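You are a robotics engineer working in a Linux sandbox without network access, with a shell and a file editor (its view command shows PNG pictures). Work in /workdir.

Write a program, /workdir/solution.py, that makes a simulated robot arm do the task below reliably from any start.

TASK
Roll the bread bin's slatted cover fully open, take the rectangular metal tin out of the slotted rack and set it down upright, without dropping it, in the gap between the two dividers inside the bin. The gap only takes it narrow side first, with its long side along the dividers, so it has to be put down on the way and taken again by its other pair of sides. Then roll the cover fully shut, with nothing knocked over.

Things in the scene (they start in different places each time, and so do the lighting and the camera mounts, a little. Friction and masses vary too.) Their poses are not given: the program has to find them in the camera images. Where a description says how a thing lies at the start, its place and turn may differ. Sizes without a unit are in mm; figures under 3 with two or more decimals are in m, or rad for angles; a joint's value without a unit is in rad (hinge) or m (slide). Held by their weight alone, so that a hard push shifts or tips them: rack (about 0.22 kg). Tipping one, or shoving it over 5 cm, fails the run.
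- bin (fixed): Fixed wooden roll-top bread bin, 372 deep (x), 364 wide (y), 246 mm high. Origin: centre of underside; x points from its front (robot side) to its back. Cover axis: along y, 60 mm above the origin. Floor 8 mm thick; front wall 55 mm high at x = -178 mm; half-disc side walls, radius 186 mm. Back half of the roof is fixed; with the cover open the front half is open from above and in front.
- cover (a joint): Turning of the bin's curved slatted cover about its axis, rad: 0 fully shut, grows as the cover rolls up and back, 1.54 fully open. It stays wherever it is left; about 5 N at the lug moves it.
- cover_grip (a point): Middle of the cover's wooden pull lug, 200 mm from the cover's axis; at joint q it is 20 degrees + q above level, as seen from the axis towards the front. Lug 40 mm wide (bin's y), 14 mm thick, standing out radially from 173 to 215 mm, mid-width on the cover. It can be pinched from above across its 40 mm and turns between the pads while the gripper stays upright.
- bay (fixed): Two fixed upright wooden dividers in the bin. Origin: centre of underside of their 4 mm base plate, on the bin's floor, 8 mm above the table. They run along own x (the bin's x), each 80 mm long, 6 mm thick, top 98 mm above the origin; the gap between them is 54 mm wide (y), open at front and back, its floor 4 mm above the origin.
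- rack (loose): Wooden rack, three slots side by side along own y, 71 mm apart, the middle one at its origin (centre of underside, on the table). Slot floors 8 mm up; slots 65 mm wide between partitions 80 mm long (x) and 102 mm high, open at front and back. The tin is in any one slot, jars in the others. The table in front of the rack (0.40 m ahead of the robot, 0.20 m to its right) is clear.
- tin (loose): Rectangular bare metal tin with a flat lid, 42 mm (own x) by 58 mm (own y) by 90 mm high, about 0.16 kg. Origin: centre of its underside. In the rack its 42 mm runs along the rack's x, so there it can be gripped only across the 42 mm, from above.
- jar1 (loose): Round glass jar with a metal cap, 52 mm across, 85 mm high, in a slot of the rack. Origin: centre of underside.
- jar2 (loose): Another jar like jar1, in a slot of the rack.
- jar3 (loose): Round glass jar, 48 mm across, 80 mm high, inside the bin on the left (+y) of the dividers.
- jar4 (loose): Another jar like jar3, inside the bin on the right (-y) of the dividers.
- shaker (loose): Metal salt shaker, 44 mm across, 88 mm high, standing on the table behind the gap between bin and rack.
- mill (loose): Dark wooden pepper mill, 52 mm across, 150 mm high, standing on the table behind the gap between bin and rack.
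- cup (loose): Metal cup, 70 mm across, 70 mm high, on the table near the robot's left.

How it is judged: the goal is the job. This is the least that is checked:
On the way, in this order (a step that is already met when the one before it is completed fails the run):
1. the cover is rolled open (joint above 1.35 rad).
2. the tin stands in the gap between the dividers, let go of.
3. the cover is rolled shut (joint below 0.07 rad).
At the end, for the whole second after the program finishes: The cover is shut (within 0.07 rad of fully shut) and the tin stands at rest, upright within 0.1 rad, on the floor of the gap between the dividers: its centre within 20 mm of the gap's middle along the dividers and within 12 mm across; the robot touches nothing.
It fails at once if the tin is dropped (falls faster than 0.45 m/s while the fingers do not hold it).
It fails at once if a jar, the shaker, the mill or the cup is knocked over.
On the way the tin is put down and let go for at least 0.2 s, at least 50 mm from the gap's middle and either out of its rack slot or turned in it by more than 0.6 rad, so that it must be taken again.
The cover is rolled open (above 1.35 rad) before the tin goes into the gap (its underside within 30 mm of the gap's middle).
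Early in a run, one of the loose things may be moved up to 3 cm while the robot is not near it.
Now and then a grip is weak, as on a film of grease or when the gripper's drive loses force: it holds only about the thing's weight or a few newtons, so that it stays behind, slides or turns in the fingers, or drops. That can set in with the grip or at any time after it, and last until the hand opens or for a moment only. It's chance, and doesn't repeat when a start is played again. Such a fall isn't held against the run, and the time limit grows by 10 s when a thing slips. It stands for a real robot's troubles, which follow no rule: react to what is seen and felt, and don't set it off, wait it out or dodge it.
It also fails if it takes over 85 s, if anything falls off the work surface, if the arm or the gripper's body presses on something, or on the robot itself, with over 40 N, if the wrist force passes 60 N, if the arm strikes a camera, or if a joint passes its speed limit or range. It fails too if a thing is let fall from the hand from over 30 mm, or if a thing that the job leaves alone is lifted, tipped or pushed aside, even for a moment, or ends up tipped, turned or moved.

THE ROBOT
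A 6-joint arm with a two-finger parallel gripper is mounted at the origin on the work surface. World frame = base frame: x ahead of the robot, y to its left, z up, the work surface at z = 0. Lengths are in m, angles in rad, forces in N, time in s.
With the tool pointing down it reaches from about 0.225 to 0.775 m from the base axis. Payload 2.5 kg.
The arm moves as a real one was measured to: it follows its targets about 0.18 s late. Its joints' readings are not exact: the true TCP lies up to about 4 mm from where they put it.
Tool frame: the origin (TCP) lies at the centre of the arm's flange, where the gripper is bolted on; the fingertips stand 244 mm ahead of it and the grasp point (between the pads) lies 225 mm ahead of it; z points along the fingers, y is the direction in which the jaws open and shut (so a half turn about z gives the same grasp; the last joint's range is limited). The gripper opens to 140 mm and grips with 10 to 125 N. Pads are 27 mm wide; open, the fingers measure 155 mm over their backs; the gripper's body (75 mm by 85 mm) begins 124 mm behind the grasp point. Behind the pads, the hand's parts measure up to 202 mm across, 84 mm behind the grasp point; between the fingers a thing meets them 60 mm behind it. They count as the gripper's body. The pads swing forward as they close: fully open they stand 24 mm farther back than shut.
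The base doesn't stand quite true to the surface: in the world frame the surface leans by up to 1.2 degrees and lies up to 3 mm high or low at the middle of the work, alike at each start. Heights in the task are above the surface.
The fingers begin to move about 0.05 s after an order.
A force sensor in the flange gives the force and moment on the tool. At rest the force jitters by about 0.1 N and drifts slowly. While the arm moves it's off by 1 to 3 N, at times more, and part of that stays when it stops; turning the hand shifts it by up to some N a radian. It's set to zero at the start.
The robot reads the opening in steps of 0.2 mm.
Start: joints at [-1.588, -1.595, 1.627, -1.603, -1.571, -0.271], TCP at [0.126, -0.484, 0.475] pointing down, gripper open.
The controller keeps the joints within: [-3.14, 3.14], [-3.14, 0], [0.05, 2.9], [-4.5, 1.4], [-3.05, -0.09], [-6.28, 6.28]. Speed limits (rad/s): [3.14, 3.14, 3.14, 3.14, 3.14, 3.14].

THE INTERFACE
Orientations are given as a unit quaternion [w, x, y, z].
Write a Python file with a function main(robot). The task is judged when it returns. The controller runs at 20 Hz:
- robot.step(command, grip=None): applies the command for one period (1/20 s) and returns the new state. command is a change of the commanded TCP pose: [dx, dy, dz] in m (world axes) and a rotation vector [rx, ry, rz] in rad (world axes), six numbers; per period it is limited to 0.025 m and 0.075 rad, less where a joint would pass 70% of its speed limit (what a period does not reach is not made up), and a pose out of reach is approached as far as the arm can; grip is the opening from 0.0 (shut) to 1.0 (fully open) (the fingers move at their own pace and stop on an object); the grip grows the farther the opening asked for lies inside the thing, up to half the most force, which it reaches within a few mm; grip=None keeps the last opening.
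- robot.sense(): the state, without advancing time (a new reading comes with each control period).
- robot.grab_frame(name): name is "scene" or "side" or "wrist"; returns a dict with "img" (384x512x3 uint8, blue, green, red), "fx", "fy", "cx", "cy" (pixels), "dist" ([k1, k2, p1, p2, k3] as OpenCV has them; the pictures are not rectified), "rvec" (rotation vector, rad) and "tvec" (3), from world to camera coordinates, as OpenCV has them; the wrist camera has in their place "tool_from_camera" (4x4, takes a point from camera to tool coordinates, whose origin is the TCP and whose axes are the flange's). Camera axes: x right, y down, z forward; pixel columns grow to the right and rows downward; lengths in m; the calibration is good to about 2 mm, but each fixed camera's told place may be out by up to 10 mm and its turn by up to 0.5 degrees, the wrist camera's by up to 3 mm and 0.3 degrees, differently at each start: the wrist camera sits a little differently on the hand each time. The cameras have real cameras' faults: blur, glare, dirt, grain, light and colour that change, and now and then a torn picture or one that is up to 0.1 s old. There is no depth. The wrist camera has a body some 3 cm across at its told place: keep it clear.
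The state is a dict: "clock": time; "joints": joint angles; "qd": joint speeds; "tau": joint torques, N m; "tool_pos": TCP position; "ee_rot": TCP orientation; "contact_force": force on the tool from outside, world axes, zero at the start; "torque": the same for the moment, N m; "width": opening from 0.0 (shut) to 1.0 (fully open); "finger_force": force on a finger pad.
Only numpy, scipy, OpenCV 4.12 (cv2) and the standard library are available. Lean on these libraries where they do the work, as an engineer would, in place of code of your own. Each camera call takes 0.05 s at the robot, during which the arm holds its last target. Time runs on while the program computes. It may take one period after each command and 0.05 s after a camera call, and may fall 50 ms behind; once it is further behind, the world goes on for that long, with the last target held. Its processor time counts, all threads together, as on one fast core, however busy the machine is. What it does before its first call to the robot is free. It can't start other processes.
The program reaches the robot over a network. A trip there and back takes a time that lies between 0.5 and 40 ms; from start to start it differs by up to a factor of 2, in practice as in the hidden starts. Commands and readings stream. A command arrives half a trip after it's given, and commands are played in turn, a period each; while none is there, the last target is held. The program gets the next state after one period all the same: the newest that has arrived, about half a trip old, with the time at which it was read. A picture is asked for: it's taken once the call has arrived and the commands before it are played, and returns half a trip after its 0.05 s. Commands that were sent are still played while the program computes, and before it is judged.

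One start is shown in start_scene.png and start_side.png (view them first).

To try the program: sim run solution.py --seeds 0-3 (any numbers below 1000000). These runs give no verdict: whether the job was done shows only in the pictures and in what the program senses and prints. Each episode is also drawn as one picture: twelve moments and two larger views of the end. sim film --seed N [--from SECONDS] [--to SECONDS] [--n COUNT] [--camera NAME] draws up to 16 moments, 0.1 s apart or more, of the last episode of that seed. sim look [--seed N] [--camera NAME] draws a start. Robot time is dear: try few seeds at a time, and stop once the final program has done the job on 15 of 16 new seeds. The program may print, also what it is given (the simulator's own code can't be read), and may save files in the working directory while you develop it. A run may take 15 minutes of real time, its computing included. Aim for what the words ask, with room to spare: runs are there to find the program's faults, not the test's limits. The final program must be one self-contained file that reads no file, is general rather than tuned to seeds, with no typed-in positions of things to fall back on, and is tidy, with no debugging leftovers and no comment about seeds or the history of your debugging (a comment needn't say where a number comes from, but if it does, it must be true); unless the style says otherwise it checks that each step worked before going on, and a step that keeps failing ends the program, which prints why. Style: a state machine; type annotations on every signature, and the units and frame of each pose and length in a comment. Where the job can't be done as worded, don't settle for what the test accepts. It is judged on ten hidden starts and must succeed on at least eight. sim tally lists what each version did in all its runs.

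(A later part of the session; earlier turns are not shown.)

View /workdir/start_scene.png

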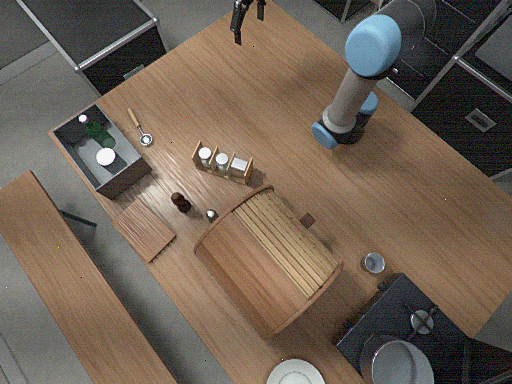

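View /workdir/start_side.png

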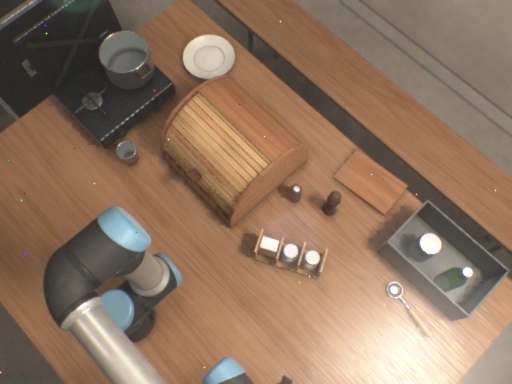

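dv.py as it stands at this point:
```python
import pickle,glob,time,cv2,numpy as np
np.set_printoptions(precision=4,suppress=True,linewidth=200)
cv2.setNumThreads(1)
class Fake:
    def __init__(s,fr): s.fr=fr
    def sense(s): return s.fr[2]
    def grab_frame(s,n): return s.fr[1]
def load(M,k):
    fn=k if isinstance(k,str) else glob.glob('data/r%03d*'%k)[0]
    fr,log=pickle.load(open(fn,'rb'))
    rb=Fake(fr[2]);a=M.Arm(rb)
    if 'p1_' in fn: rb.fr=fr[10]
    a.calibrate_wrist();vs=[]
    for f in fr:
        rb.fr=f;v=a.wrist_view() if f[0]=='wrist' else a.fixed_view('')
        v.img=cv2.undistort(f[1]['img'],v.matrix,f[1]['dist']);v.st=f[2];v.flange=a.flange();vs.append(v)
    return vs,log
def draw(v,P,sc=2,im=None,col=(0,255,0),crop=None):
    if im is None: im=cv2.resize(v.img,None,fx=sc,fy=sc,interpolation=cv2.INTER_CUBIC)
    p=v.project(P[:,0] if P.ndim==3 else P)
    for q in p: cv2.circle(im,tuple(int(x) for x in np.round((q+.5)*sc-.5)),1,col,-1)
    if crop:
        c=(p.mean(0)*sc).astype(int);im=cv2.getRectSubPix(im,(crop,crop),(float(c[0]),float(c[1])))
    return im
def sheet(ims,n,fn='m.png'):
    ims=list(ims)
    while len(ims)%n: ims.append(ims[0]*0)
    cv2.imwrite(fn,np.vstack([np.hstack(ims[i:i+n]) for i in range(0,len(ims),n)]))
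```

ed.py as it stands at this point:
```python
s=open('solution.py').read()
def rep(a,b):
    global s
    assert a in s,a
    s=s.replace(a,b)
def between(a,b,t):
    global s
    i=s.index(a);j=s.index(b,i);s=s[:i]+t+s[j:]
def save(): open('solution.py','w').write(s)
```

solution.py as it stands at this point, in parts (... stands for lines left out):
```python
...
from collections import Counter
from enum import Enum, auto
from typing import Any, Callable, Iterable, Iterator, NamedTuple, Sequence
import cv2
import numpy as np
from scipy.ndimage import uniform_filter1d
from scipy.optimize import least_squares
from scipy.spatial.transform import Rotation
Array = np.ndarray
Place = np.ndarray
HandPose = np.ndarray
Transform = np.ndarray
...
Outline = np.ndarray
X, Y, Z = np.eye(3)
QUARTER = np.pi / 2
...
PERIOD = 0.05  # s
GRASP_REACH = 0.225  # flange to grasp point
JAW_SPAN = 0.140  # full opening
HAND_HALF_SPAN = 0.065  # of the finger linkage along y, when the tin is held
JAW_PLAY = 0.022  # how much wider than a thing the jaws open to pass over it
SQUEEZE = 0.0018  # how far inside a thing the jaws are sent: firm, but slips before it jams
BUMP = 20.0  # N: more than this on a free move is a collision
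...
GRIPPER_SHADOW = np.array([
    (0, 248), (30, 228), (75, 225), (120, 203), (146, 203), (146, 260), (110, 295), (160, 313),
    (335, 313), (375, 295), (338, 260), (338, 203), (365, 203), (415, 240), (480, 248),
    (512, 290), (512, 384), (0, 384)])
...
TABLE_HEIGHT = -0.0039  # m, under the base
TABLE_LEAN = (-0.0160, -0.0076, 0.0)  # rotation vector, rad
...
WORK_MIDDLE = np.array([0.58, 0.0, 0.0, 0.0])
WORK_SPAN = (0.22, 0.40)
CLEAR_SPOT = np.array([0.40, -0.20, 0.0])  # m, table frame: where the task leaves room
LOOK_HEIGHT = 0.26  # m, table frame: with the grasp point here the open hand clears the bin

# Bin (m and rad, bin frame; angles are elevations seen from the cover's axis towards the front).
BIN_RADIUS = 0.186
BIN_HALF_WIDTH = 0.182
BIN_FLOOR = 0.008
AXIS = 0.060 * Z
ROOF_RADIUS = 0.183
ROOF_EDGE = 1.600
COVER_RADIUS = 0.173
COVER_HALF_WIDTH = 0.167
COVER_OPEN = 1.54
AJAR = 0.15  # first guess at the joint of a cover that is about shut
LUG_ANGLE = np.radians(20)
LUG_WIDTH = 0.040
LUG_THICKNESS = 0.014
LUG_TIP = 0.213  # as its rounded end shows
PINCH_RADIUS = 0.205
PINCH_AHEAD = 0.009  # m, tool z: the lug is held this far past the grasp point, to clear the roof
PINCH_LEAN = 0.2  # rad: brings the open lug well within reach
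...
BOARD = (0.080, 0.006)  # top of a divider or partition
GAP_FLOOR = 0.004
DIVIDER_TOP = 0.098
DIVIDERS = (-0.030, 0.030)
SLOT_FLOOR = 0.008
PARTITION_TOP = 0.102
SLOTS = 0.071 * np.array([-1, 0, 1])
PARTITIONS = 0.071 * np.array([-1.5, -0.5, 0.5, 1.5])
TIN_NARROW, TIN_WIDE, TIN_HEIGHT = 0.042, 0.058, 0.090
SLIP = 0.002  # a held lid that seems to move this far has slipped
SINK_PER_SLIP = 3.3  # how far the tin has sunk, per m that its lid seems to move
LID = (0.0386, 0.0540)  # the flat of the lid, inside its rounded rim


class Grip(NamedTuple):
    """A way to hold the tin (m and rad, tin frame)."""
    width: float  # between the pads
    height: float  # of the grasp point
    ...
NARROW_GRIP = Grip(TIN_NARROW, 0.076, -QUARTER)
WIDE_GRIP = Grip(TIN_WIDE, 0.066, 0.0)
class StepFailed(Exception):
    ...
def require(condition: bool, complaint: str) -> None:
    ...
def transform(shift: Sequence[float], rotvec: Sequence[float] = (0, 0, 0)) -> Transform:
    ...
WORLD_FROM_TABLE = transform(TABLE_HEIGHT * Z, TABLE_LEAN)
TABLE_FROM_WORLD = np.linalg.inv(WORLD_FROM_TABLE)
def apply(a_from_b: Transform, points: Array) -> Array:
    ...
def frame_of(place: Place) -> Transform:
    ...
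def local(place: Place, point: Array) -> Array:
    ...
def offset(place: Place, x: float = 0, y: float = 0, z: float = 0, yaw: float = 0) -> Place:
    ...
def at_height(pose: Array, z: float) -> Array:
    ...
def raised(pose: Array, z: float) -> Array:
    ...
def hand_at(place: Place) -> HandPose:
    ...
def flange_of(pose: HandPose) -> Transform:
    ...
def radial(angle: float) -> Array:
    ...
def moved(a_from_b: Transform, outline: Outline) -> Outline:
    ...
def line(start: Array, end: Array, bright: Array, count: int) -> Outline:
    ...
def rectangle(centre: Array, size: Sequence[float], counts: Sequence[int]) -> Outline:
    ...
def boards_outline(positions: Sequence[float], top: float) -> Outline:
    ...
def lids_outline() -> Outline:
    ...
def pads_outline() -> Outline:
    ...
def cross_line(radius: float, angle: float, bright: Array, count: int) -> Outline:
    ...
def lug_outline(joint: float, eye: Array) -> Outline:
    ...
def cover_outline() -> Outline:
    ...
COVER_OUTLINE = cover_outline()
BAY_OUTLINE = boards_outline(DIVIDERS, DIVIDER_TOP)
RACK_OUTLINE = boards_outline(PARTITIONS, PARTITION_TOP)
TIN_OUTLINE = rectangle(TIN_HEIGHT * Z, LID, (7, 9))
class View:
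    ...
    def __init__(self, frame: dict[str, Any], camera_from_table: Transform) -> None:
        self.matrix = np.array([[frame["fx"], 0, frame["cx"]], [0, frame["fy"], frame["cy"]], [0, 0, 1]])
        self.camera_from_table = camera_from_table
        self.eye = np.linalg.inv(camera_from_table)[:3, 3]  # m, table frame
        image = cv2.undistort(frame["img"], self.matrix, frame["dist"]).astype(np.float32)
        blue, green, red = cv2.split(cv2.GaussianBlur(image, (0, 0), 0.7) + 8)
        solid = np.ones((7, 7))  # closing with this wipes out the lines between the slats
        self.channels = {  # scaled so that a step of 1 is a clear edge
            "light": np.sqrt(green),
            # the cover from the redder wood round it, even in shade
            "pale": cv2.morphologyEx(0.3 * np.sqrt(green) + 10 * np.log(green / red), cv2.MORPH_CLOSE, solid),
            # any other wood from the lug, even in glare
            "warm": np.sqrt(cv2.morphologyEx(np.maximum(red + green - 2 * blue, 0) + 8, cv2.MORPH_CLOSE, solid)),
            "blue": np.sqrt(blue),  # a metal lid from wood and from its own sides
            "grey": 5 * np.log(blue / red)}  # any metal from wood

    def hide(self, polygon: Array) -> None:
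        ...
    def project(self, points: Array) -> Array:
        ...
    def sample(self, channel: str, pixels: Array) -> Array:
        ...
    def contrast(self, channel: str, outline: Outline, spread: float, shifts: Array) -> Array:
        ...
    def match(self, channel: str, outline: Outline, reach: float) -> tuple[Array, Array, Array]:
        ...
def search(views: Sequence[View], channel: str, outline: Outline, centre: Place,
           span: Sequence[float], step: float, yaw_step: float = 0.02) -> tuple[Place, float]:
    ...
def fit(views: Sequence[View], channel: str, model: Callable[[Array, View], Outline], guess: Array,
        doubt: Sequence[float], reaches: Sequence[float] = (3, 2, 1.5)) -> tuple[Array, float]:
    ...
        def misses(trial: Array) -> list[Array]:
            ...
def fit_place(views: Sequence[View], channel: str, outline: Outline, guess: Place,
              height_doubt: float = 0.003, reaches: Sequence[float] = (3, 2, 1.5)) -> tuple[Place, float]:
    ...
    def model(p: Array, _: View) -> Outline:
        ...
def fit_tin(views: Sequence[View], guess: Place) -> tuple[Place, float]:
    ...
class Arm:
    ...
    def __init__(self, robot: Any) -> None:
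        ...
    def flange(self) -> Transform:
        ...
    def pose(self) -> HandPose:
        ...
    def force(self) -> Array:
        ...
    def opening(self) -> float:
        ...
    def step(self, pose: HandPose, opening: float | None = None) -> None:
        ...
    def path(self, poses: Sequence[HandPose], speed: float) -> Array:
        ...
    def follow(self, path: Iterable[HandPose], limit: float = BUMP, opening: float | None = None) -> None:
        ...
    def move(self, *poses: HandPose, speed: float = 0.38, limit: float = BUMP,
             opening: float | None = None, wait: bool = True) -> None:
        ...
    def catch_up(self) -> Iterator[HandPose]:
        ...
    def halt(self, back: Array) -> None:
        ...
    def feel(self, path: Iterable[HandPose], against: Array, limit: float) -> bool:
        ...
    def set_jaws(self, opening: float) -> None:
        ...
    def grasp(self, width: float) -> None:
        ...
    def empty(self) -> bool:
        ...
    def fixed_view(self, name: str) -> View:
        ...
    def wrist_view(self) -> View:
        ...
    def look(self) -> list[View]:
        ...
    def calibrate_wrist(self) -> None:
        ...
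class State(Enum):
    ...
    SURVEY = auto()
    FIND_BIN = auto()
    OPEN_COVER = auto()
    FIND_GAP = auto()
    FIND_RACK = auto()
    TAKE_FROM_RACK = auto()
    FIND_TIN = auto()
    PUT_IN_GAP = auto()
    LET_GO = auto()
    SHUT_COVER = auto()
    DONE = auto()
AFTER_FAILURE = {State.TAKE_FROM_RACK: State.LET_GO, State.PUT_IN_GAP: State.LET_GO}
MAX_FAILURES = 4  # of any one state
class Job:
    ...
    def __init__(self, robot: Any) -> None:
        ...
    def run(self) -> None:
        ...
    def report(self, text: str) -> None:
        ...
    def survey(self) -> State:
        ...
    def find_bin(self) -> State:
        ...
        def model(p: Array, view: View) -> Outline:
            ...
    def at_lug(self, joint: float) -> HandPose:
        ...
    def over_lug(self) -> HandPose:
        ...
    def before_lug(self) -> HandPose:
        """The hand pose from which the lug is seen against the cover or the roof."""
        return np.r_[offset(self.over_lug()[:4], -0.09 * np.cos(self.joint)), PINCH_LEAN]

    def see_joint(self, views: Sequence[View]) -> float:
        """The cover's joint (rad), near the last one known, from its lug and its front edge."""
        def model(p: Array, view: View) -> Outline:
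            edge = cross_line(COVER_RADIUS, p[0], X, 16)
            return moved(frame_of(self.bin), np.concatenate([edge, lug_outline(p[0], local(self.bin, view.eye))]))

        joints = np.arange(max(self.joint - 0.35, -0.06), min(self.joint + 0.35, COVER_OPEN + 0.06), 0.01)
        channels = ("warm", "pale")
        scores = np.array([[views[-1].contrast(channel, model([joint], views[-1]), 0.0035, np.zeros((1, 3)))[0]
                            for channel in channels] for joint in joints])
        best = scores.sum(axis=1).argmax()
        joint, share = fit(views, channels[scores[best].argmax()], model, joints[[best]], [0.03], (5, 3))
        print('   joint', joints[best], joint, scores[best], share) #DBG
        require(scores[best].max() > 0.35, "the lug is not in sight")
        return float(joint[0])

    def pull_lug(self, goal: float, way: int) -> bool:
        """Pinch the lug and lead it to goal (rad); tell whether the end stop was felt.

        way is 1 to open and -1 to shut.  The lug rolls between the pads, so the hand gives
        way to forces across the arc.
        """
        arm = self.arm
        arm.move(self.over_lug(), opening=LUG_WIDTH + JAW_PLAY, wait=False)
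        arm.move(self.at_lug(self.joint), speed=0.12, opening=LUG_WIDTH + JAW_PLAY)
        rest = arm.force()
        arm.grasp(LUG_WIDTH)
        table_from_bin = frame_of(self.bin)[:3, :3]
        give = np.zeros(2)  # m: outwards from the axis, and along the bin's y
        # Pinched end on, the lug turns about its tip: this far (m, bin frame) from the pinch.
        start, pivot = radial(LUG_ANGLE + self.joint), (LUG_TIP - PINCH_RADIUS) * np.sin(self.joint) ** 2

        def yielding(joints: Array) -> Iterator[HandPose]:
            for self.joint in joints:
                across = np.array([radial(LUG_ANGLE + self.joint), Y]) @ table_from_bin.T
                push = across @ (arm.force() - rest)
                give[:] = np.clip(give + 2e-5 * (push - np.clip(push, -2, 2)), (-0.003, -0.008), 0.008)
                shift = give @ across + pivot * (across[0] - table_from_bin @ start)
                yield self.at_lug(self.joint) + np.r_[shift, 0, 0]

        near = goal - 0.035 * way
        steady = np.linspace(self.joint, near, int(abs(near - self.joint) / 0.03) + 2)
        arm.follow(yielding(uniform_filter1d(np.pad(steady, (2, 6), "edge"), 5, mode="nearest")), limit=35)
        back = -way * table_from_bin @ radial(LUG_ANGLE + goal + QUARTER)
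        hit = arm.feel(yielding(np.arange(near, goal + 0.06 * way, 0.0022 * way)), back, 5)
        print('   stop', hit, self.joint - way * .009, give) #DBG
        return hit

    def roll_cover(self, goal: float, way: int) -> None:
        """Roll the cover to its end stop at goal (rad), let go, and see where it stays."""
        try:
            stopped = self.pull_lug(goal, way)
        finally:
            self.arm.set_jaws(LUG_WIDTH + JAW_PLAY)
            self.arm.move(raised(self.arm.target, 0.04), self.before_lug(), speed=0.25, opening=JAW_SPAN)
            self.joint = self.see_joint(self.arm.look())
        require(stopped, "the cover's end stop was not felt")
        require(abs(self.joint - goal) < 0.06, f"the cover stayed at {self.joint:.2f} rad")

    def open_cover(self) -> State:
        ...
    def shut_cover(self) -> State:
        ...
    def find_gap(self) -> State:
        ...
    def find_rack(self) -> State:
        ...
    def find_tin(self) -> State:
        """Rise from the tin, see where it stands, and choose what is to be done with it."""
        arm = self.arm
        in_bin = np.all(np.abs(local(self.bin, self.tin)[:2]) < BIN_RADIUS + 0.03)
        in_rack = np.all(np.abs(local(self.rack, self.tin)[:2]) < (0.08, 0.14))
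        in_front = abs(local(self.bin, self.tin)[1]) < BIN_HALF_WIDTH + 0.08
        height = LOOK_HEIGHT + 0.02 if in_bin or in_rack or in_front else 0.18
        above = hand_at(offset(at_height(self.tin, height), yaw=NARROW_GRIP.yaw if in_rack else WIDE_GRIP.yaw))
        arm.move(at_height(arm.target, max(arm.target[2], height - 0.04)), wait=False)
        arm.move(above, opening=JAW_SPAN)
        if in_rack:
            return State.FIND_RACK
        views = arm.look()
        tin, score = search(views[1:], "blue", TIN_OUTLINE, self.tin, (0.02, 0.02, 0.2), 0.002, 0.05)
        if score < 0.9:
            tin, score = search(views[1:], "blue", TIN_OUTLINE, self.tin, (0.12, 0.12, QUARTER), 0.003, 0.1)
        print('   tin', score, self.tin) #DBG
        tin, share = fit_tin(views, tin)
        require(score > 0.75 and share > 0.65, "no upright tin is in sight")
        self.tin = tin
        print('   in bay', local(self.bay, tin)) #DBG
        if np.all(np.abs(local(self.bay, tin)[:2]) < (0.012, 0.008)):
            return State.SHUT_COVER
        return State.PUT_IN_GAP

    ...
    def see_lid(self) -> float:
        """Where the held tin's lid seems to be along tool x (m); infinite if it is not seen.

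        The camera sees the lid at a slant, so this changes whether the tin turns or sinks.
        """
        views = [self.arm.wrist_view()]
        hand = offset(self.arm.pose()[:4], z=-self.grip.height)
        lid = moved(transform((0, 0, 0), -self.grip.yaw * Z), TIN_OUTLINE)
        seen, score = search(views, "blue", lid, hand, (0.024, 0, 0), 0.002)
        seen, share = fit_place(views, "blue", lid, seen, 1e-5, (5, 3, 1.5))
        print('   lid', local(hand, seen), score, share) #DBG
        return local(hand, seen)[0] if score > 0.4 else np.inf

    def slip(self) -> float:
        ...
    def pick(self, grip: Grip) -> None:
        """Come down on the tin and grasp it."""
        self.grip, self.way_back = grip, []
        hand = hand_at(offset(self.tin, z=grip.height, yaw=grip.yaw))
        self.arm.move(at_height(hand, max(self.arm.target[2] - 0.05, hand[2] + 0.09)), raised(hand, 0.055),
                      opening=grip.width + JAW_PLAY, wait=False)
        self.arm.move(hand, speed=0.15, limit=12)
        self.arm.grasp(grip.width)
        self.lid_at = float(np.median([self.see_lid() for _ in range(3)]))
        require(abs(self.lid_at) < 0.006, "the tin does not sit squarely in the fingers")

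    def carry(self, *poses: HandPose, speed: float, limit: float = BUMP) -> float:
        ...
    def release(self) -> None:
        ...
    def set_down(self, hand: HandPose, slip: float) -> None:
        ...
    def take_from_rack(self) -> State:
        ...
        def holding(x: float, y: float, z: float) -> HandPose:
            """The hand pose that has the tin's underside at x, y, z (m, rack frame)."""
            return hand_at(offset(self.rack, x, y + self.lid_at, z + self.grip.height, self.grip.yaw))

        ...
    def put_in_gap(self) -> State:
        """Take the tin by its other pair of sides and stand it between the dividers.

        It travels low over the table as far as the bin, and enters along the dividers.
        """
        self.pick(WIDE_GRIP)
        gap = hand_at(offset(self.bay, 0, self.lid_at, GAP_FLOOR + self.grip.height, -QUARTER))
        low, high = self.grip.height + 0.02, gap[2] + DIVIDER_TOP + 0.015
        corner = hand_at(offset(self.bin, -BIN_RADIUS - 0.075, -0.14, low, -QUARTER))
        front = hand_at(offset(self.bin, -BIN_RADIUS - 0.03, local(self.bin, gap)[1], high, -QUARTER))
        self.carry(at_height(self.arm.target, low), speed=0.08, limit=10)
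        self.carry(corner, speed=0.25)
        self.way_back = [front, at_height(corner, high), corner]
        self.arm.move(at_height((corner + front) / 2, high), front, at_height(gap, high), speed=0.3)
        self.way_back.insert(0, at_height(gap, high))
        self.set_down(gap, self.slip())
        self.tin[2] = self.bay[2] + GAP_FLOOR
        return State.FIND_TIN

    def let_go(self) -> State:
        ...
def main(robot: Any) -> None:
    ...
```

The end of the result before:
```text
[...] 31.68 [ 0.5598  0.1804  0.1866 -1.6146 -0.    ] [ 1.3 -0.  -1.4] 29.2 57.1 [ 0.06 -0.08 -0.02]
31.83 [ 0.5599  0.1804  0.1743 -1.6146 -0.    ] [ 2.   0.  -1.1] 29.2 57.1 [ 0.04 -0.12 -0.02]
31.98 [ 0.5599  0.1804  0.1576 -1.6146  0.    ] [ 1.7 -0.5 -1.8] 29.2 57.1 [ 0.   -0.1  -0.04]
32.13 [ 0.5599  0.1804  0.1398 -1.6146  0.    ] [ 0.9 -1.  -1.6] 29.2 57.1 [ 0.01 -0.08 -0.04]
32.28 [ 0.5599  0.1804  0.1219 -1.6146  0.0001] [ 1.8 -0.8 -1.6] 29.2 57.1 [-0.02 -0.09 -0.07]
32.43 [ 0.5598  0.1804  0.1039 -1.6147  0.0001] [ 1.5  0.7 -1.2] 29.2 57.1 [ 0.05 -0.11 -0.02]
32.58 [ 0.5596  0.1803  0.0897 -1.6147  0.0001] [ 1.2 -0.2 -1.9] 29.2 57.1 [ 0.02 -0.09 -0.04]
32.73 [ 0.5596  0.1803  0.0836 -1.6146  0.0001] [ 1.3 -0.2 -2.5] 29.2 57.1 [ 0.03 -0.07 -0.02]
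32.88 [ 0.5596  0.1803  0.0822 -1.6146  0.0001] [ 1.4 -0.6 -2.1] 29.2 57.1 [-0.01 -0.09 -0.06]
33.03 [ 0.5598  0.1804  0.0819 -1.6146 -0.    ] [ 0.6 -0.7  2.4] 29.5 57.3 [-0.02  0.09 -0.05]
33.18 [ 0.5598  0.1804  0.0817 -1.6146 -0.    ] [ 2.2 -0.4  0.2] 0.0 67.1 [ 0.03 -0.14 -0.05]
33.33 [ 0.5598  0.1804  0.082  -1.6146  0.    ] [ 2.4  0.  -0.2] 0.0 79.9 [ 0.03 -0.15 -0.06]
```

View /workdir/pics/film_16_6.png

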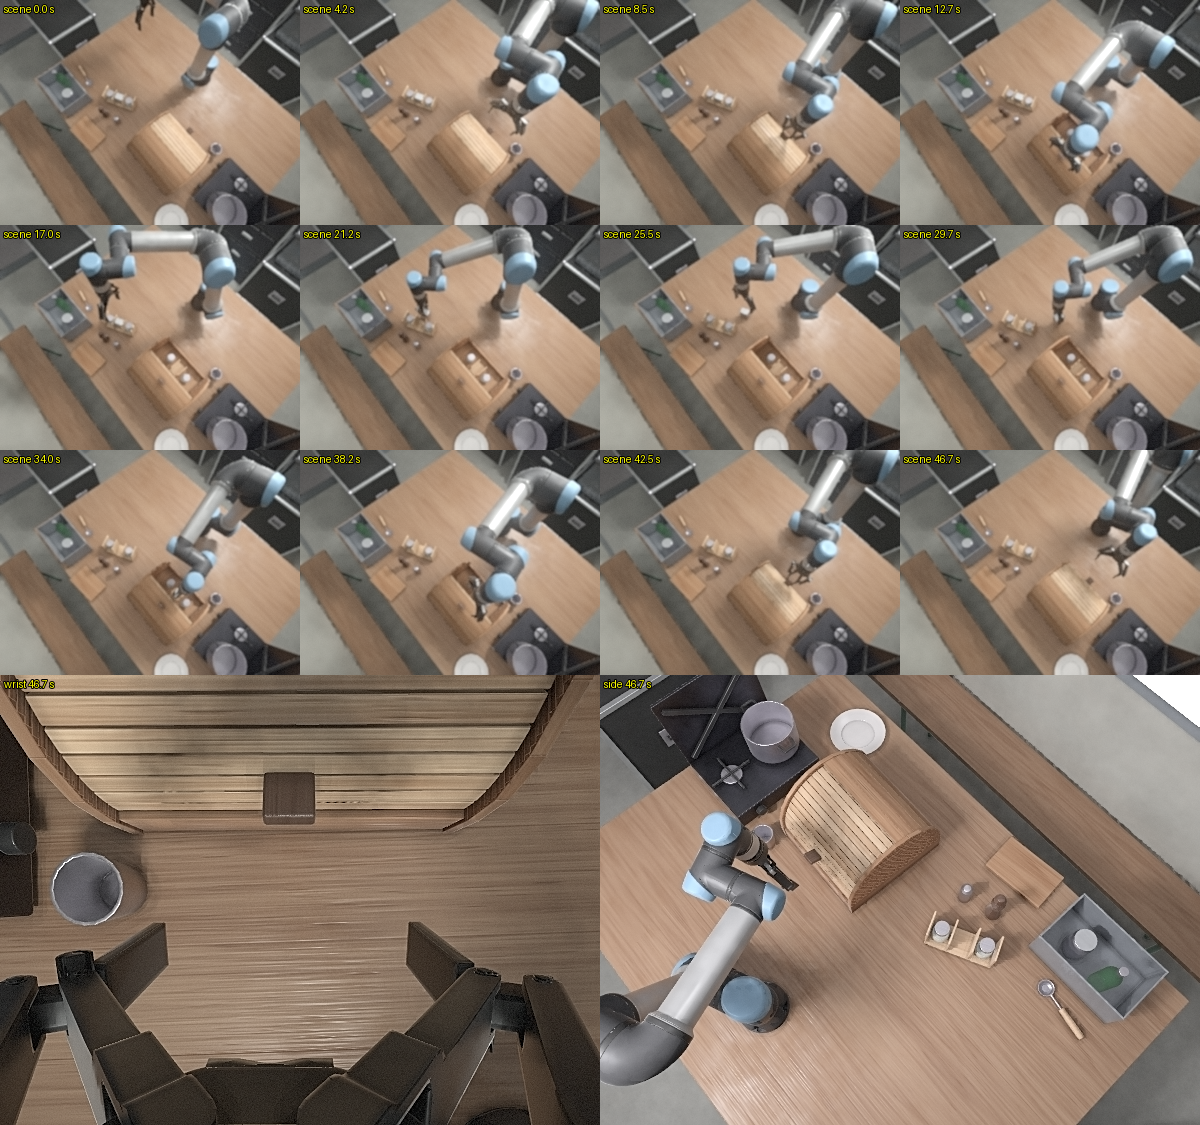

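```bash
cd /workdir; cat > t19.py <<'E'
import solution as M
from solution import *
from dv import *
import sys
ims=[]
for k in range(8,14):
    vs,log=load(M,k);I=[i for i,v in enumerate(vs) if v.st['finger_force']>24 and v.st['width']*140>40.5]
    N=[i for i in I if vs[i].st['width']<.35];W=[i for i in I if vs[i].st['width']>.35]
    for i in(N[0],N[-1],W[0],W[-2],W[-1]): ims.append(cv2.resize(vs[i].img[175:295,180:300],None,fx=2.5,fy=2.5,interpolation=cv2.INTER_CUBIC))
sheet(ims,5)
E
python3 t19.py
```

View /workdir/m.png

```text
   mount [-2.8837  1.8138 -1.1327 -0.1724 -1.4094 -3.7088] 1.0
   mount [-0.7651  0.7172 -2.7726 -0.0094 -1.0817 -2.7578] 1.0
   mount [-0.7651  0.7172 -2.7726 -0.0094 -1.0817 -2.7578] 1.0
   mount [-0.9297 -0.7037  0.901  -0.6698 -1.1801 -4.0414] 1.0
   mount [-0.2903 -1.9585 -0.2852 -0.2162 -0.321  -0.2707] 1.0
   mount [-0.3059  0.7887 -2.9103 -2.1219 -0.4524 -3.5452] 1.0
```

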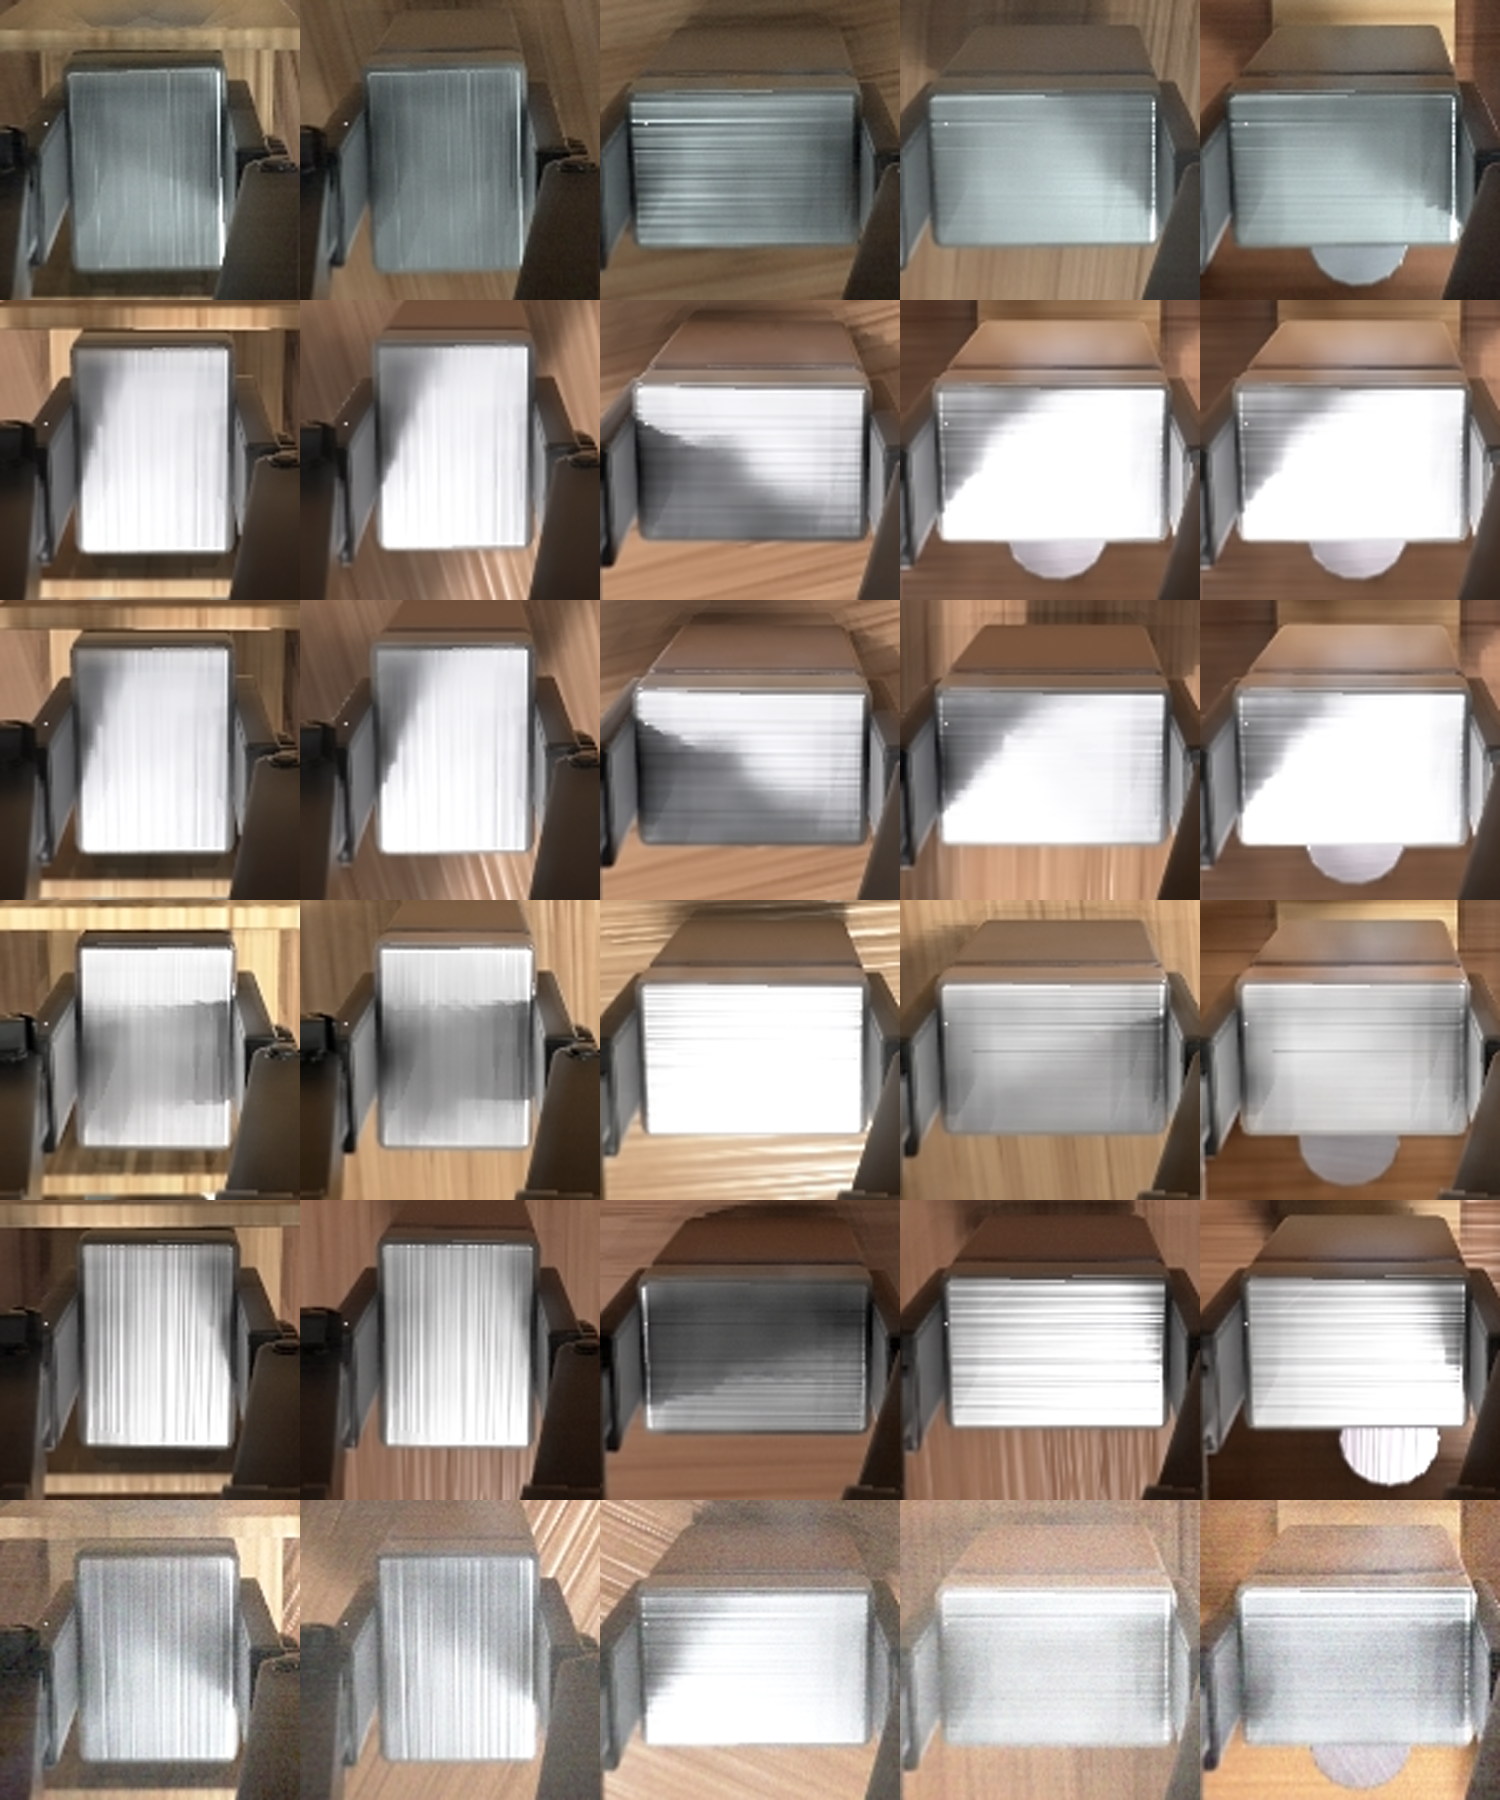

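```bash
cd /workdir; cat > t20.py <<'E'
import solution as M
from solution import *
from dv import *
import io,contextlib
def q(f,*a,**k):
    with contextlib.redirect_stdout(io.StringIO()): return f(*a,**k)
for k in range(8,14):
    vs,log=q(load,M,k);print('run',k)
    I=[i for i,v in enumerate(vs) if v.st['finger_force']>24 and v.st['width']*140>40.5]
    N=[i for i in I if vs[i].st['width']<.35];W=[i for i in I if vs[i].st['width']>.35]
    for v in vs: v.channels['mix']=v.channels['grey']+.25*v.channels['blue']
    for ch in('grey','mix'):
      o=''
      for i in(N[0],N[-2],N[-1],W[0],W[3],W[-2],W[-1]):
        v=vs[i];g=NARROW_GRIP if i in N else WIDE_GRIP
        a=Arm.__new__(Arm);a.state=v.st;a.target=np.zeros(5);hand=offset(a.pose()[:4],z=-g.height)
        lid=moved(transform((0,0,0),-g.yaw*Z),rectangle(.09*Z,(.040,.056),(9,11)));lid=lid[abs(lid[:,2,0])>.5]
        p,sc=search([v],ch,lid,hand,(.024,0,0),.002)
        p,sh=q(fit_place,[v],ch,lid,p,1e-5,(4,2.5,1.5));o+=' | %4.1f %.2f %.2f'%(local(hand,p)[0]*1e3,sc,sh)
      print(ch.ljust(4),o)
    for i in(N[0]-1,W[0]-1,W[-1]+2):
        v=vs[i];a.state=v.st;c=at_height(a.pose()[:4],.008 if i!=W[0]-1 else 0);o=''
        for ch,sz in(('blue',LID),('mix',(.04,.056)),('grey',(.04,.056))):
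            ol=rectangle(.09*Z,sz,(7,9));p,sc=search([v],ch,ol,c,(.1,.1,1.57),.003,.1)
            p,sh=q(fit_place,[v],ch,ol,p,1e-5,(4,2.5,1.5))
            sec=max(search([v],ch,ol,offset(p,*d),(.02,.02,1.57),.003,.1)[1] for d in((0,.07),(0,-.07),(.075,0),(-.075,0)))
            o+=' | %s %s %.2f/%.2f %.2f'%(ch,p[[0,1,3]],sc,sec,sh)
        print('   ',i,o)
E
python3 t20.py
```

```text
run 8
grey  | -3.2 0.94 1.00 | -2.8 0.95 1.00 | -2.8 0.95 1.00 |  1.1 0.95 1.00 |  1.1 0.95 1.00 |  1.2 0.90 1.00 |  1.0 0.67 0.59
mix   | -3.4 0.99 1.00 | -2.7 0.99 1.00 | -2.7 0.98 1.00 |  1.1 0.99 1.00 |  1.2 0.99 0.82 |  1.2 0.97 1.00 |  0.5 0.75 0.64
    12  | blue [ 0.5989 -0.1769 -3.3359] 1.00/0.84 1.00 | mix [ 0.5991 -0.177  -3.3229] 1.00/0.75 1.00 | grey [ 0.5991 -0.1764 -0.1891] 0.97/0.70 1.00
    19  | blue [ 0.4    -0.1999 -0.1942] 1.00/0.30 1.00 | mix [ 0.4    -0.2001 -0.1823] 1.00/0.20 1.00 | grey [ 0.4002 -0.2002 -0.1865] 0.98/0.14 1.00
    27  | blue [ 0.588   0.109  -1.4517] 0.99/0.91 1.00 | mix [ 0.5879  0.1092 -1.4383] 0.98/0.87 1.00 | grey [ 0.588   0.109  -1.4479] 0.82/0.82 1.00
run 9
grey  |  0.8 0.96 1.00 |  1.3 0.97 1.00 |  2.3 0.95 0.94 |  2.1 0.90 1.00 |  2.0 0.88 1.00 |  1.4 0.65 0.45 |  1.5 0.65 0.50
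mix   |  0.8 1.00 1.00 |  1.5 1.00 1.00 |  1.7 0.99 0.94 |  1.4 0.97 0.91 |  1.4 0.96 0.91 |  0.9 0.81 0.64 |  0.9 0.81 0.64
    12  | blue [ 0.4455 -0.318  -0.2635] 1.00/0.87 1.00 | mix [ 0.4457 -0.3176 -0.28  ] 0.99/0.84 1.00 | grey [ 0.4456 -0.3177 -0.2727] 0.96/0.70 1.00
    19  | blue [ 0.3366 -0.1833 -0.2544] 1.00/0.39 1.00 | mix [ 0.3364 -0.1834 -0.2575] 1.00/0.22 1.00 | grey [ 0.3362 -0.1836 -0.262 ] 0.95/0.18 1.00
    29  | blue [ 0.5044  0.1297 -1.5421] 1.00/0.96 0.97 | mix [ 0.5042  0.1294 -1.545 ] 1.00/0.87 1.00 | grey [ 0.5044  0.1295 -1.5353] 0.98/0.85 1.00
run 10
grey  |  0.8 0.96 1.00 |  1.3 0.97 1.00 |  1.5 0.95 1.00 |  0.8 0.93 1.00 |  0.9 0.90 1.00 |  0.7 0.97 1.00 |  0.5 0.67 0.55
mix   |  0.8 0.99 1.00 |  1.6 1.00 1.00 |  1.6 0.99 0.72 |  0.5 0.98 0.82 |  0.1 0.98 0.82 |  0.7 1.00 1.00 | -0.0 0.84 0.50
    13  | blue [ 0.4455 -0.318  -0.2636] 1.00/0.87 1.00 | mix [ 0.4457 -0.3175 -0.2747] 0.99/0.84 1.00 | grey [ 0.4456 -0.3176 -0.2755] 0.96/0.70 1.00
    20  | blue [ 0.3363 -0.1838 -0.2461] 1.00/0.40 1.00 | mix [ 0.3363 -0.1836 -0.2598] 1.00/0.22 1.00 | grey [ 0.3361 -0.184  -0.2618] 0.95/0.16 1.00
    28  | blue [ 0.5041  0.1289 -1.5391] 1.00/0.92 1.00 | mix [ 0.5041  0.1287 -1.5444] 1.00/0.89 1.00 | grey [ 0.5041  0.1284 -1.5398] 0.97/0.86 0.94
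run 11
grey  |  1.1 0.98 1.00 |  0.3 0.93 1.00 |  0.3 0.96 1.00 |  0.7 0.82 0.95 |  0.9 0.83 1.00 |  0.8 0.95 1.00 |  0.8 0.64 0.59
mix   | -0.4 1.00 1.00 |  0.2 1.00 1.00 | -0.4 0.99 0.94 |  0.6 0.94 0.91 |  0.6 0.93 1.00 |  0.6 0.98 1.00 |  0.5 0.79 0.82
    13  | blue [ 0.594  -0.2009 -0.0538] 1.00/0.89 1.00 | mix [ 0.5943 -0.201  -0.0639] 1.00/0.92 1.00 | grey [ 0.5945 -0.2007 -0.0593] 0.97/0.83 1.00
    20  | blue [ 0.4    -0.2006 -0.0663] 1.00/0.59 1.00 | mix [ 0.4    -0.2008 -0.0598] 0.99/0.43 1.00 | grey [ 0.4004 -0.2006 -0.06  ] 0.95/0.32 1.00
    28  | blue [ 0.5539  0.1371 -1.6558] 1.00/0.98 1.00 | mix [ 0.5541  0.1368 -1.668 ] 1.00/0.96 1.00 | grey [ 0.554   0.1367 -1.6633] 0.97/0.92 0.97
run 12
grey  | -1.0 0.95 1.00 |  0.6 0.98 1.00 | -0.5 0.96 1.00 |  0.4 0.96 1.00 |  0.4 0.96 1.00 |  1.2 0.95 1.00 |  0.9 0.69 0.64
mix   | -1.0 0.99 1.00 | -1.1 1.00 0.83 | -0.8 1.00 0.83 |  0.7 0.97 1.00 |  0.7 0.98 1.00 |  1.3 0.98 0.91 |  0.2 0.69 0.73
    13  | blue [ 0.5288 -0.1329 -0.0005] 1.00/0.79 1.00 | mix [ 0.5293 -0.133  -3.1383] 1.00/0.80 1.00 | grey [ 0.5288 -0.1329 -3.1501] 0.97/0.68 1.00
    20  | blue [ 0.3909 -0.2001 -0.012 ] 1.00/0.38 0.94 | mix [ 0.3908 -0.2002 -0.0138] 1.00/0.29 0.94 | grey [ 0.3908 -0.2002 -0.0063] 0.99/0.18 1.00
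    28  | blue [ 0.5608  0.1815 -1.6199] 1.00/0.88 1.00 | mix [ 0.5611  0.1814 -1.6143] 1.00/0.82 1.00 | grey [ 0.561   0.1815 -1.6159] 0.95/0.77 1.00
run 13
grey  | -0.8 0.68 0.83 | -0.5 0.82 0.72 | -0.4 0.86 0.94 |  1.1 0.83 1.00 |  1.1 0.84 1.00 |  1.1 0.81 1.00 |  1.3 0.66 0.68
mix   | -0.9 0.88 1.00 | -1.1 0.94 0.83 | -0.7 0.94 0.94 |  1.2 0.96 1.00 |  1.3 0.96 1.00 |  1.2 0.93 1.00 |  1.2 0.76 0.77
    13  | blue [ 0.5811 -0.2565 -2.6627] 0.99/0.96 1.00 | mix [ 0.5811 -0.2562  0.4882] 0.98/0.91 1.00 | grey [ 0.5812 -0.2563 -2.6785] 0.87/0.74 1.00
    20  | blue [ 0.3962 -0.2028  0.4686] 1.00/0.34 1.00 | mix [ 0.3964 -0.2027  0.4681] 0.97/0.17 1.00 | grey [ 0.3965 -0.2027  0.4751] 0.82/0.12 0.84
    28  | blue [ 0.4966  0.2399 -1.589 ] 1.00/0.95 0.94 | mix [ 0.4966  0.24   -1.5784] 0.96/0.92 1.00 | grey [ 0.5005  0.3057 -3.1427] 0.86/0.83 0.47
```

```bash
cd /workdir; python3 - <<'E'
from ed import *
rep('''            "blue": np.sqrt(blue),  # a metal lid from wood and from its own sides
            "grey": 5 * np.log(blue / red)}  # any metal from wood
''','''            # a metal lid from wood, which its own sides mirror too
            "metal": 0.25 * np.sqrt(blue) + 5 * np.log(blue / red)}
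''')
s_=None
rep('"blue"','"metal"');rep('"grey"','"metal"')
rep("LID = (0.0386, 0.0540)  # the flat of the lid, inside its rounded rim","LID = (0.040, 0.056)  # as it shows, with its rounded rim")
rep("ROOF_EDGE = 1.600","ROOF_EDGE = 1.590  # as it shows, with the dark gap under it")
rep('''        lid = moved(transform((0, 0, 0), -self.grip.yaw * Z), TIN_OUTLINE)
''','''        lid = moved(transform((0, 0, 0), -self.grip.yaw * Z), TIN_OUTLINE)
        lid = lid[np.abs(lid[:, 2] @ X) > 0.5]  # the two edges that are clear of the pads
''')
rep("lid, seen, 1e-5, (5, 3, 1.5))","lid, seen, 1e-5, (4, 2.5, 1.5))")
rep("abs(self.lid_at) < 0.006","abs(self.lid_at) < 0.0035")
rep("y + self.lid_at, z","y, z");rep("offset(self.bay, 0, self.lid_at, GAP","offset(self.bay, 0, 0, GAP")
rep("near = goal - 0.035 * way","near = goal - 0.045 * way");rep("goal + 0.06 * way","goal + 0.09 * way")
rep("-0.09 * np.cos(self.joint)","-0.08 * np.cos(self.joint)")
rep("require(abs(self.joint - goal) < 0.06,","require((goal - self.joint) * way < 0.055,")
rep("max(self.joint - 0.35, -0.06), min(self.joint + 0.35, COVER_OPEN + 0.06)","max(self.joint - 0.35, -0.09), min(self.joint + 0.35, COVER_OPEN + 0.09)")
rep("(0.12, 0.12, QUARTER), 0.003, 0.1)","(0.1, 0.1, QUARTER), 0.002, 0.08)")
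save()
E
cat > t21.py <<'E'
import solution as M
from solution import *
from dv import *
for k in range(8,14):
    vs=load(M,k)[0]
    I=[i for i,v in enumerate(vs) if v.st['finger_force']>24 and v.st['width']*140>40.5];n=I[0];w=I[-1]
    L=[[n-2,n-1]]
    class A:
        target=np.zeros(5)
        def fixed_view(s,n): return vs[n=='side']
        def calibrate_wrist(s):pass
        def move(s,*a,**k):pass
        def look(s): return [vs[x] for x in L.pop(0)]
    J=Job.__new__(Job);J.arm=A();t=time.process_time()
    J.survey();J.find_rack()
    v=vs[w+2];a=Arm.__new__(Arm);a.state=v.st;a.target=np.zeros(5);c=at_height(a.pose()[:4],.012);t=time.process_time()
    print('wide',search([v],'metal',TIN_OUTLINE,c,(.1,.1,1.57),.002,.08),time.process_time()-t)
    for d in(.07,-.07):
        p,sc=search([v],'metal',TIN_OUTLINE,offset(c,0,d) if abs(c[3])<.8 else offset(c,d,0),(.02,.02,1.57),.002,.08);print('jar',sc);fit_tin([v],p)
E
python3 t21.py | grep -v mount
```

```text
    [0.676 0.12  0.    0.1  ] 0.9426566362380981 [ 0.588 -0.248  0.    -0.2  ] 0.8425637483596802
   fit [ 0.5838 -0.2453 -0.0017 -0.2166 -0.0002] -0.0017 0.97
   fit [ 0.5991 -0.177   0.008  -0.1796  0.0005] -0.0 1.0
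   rack 0.9285507202148438 [0.5408155918121338, 0.6314195394515991, 0.9877095222473145] [0.0002 0.07   0.008 ]
wide (array([ 0.5874,  0.1086,  0.012 , -1.4537]), 0.9516574144363403) 0.39486420600000005
jar 0.6023684740066528
   fit [ 0.592   0.0378  0.012  -2.9938  0.0006] 0.0 0.38
jar 0.8004825115203857
   fit [ 0.5804  0.172   0.012  -3.0763 -0.0003] -0.0 0.59
    [0.596 0.128 0.    0.   ] 0.7041440010070801 [ 0.468 -0.248  0.    -0.3  ] 0.9466382265090942
   fit [ 0.4636 -0.2497 -0.0028 -0.2518 -0.0001] -0.0028 0.96
   fit [ 0.4457 -0.3176  0.008  -0.2808 -0.    ] 0.0 1.0
   rack 0.931136429309845 [0.9885079860687256, 0.6634714007377625, 0.4480469226837158] [-0.0005 -0.0703  0.008 ]
wide (array([ 0.505 ,  0.1295,  0.012 , -1.5418]), 0.9954659342765808) 0.21428303800000004
jar 0.6682415008544922
   fit [0.5024 0.0551 0.012  0.0358 0.0002] -0.0 0.47
jar 0.7980325818061829
   fit [ 0.5047  0.1919  0.012  -0.0635  0.0001] -0.0 0.56
    [0.596 0.128 0.    0.   ] 0.7041440010070801 [ 0.468 -0.248  0.    -0.3  ] 0.9466382265090942
   fit [ 0.4636 -0.2497 -0.0027 -0.2519 -0.0001] -0.0027 0.96
   fit [ 0.4457 -0.3176  0.008  -0.2799 -0.    ] 0.0 1.0
   rack 0.9311898946762085 [0.9885891675949097, 0.663063108921051, 0.4461173415184021] [-0.0005 -0.0702  0.008 ]
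wide (array([ 0.5048,  0.1274,  0.012 , -1.539 ]), 0.9968151450157166) 0.23599750200000003
jar 0.6803111433982849
   fit [ 0.5034  0.0548  0.012  -3.1078  0.0004] -0.0 0.41
jar 0.822341799736023
   fit [ 0.5051  0.1919  0.012  -3.138  -0.0002] -0.0 0.47
    [ 0.628  0.136  0.    -0.1  ] 0.766059398651123 [ 0.58 -0.2   0.   -0.1 ] 0.9549956321716309
   fit [ 0.5946 -0.2004 -0.0024 -0.0388 -0.0001] -0.0024 0.95
   fit [ 0.5942 -0.201   0.008  -0.061   0.0003] -0.0 1.0
   rack 0.9035537838935852 [0.6241207122802734, 0.994642972946167, 0.6049569845199585] [-0.0004 -0.0006  0.008 ]
wide (array([ 0.5534,  0.1366,  0.012 , -1.6641]), 0.9919670224189758) 0.255894756
jar 0.6588706374168396
   fit [ 0.537   0.0612  0.012  -1.7556  0.0005] 0.0 0.47
jar 0.8645834922790527
   fit [ 0.5662  0.2021  0.012  -3.3248  0.0004] 0.0 0.53
    [0.652 0.184 0.    0.   ] 0.8703889846801758 [ 0.524 -0.2    0.     0.   ] 0.9440358877182007
   fit [ 0.5301 -0.203  -0.0033  0.0134 -0.0001] -0.0033 0.9
   fit [ 0.5294 -0.1331  0.008   0.0041  0.0002] -0.0 1.0
   rack 0.8887947201728821 [0.4872603416442871, 0.6744678020477295, 0.9965964555740356] [0.0002 0.0699 0.008 ]
wide (array([ 0.5618,  0.1803,  0.012 , -1.6147]), 0.9938762187957764) 0.21804690100000013
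jar 0.6314345002174377
   fit [ 0.5546  0.1078  0.012  -0.0045  0.0001] -0.0 0.47
jar 0.7272241115570068
   fit [ 0.5555  0.2499  0.012  -0.0083 -0.0006] -0.0 0.53
    [0.588 0.232 0.    0.   ] 0.8910955786705017 [ 0.588 -0.248  0.     0.5  ] 0.9562133550643921
   fit [ 0.5811 -0.2564 -0.002   0.4726 -0.0002] -0.002 0.89
   fit [ 0.5813 -0.2565  0.008   0.4906  0.0001] -0.0 1.0
   rack 0.8993396759033203 [0.5121034979820251, 0.9568846821784973, 0.5459345579147339] [ 0.0001 -0.0002  0.008 ]
wide (array([ 0.4959,  0.2394,  0.012 , -1.5961]), 0.9375687837600708) 0.21931378300000048
jar 0.6659495830535889
   fit [ 0.4781  0.1676  0.012  -2.1354  0.0012] 0.0 0.38
jar 0.8270977735519409
   fit [ 0.4998  0.3044  0.012   0.0066 -0.0005] -0.0 0.5
```

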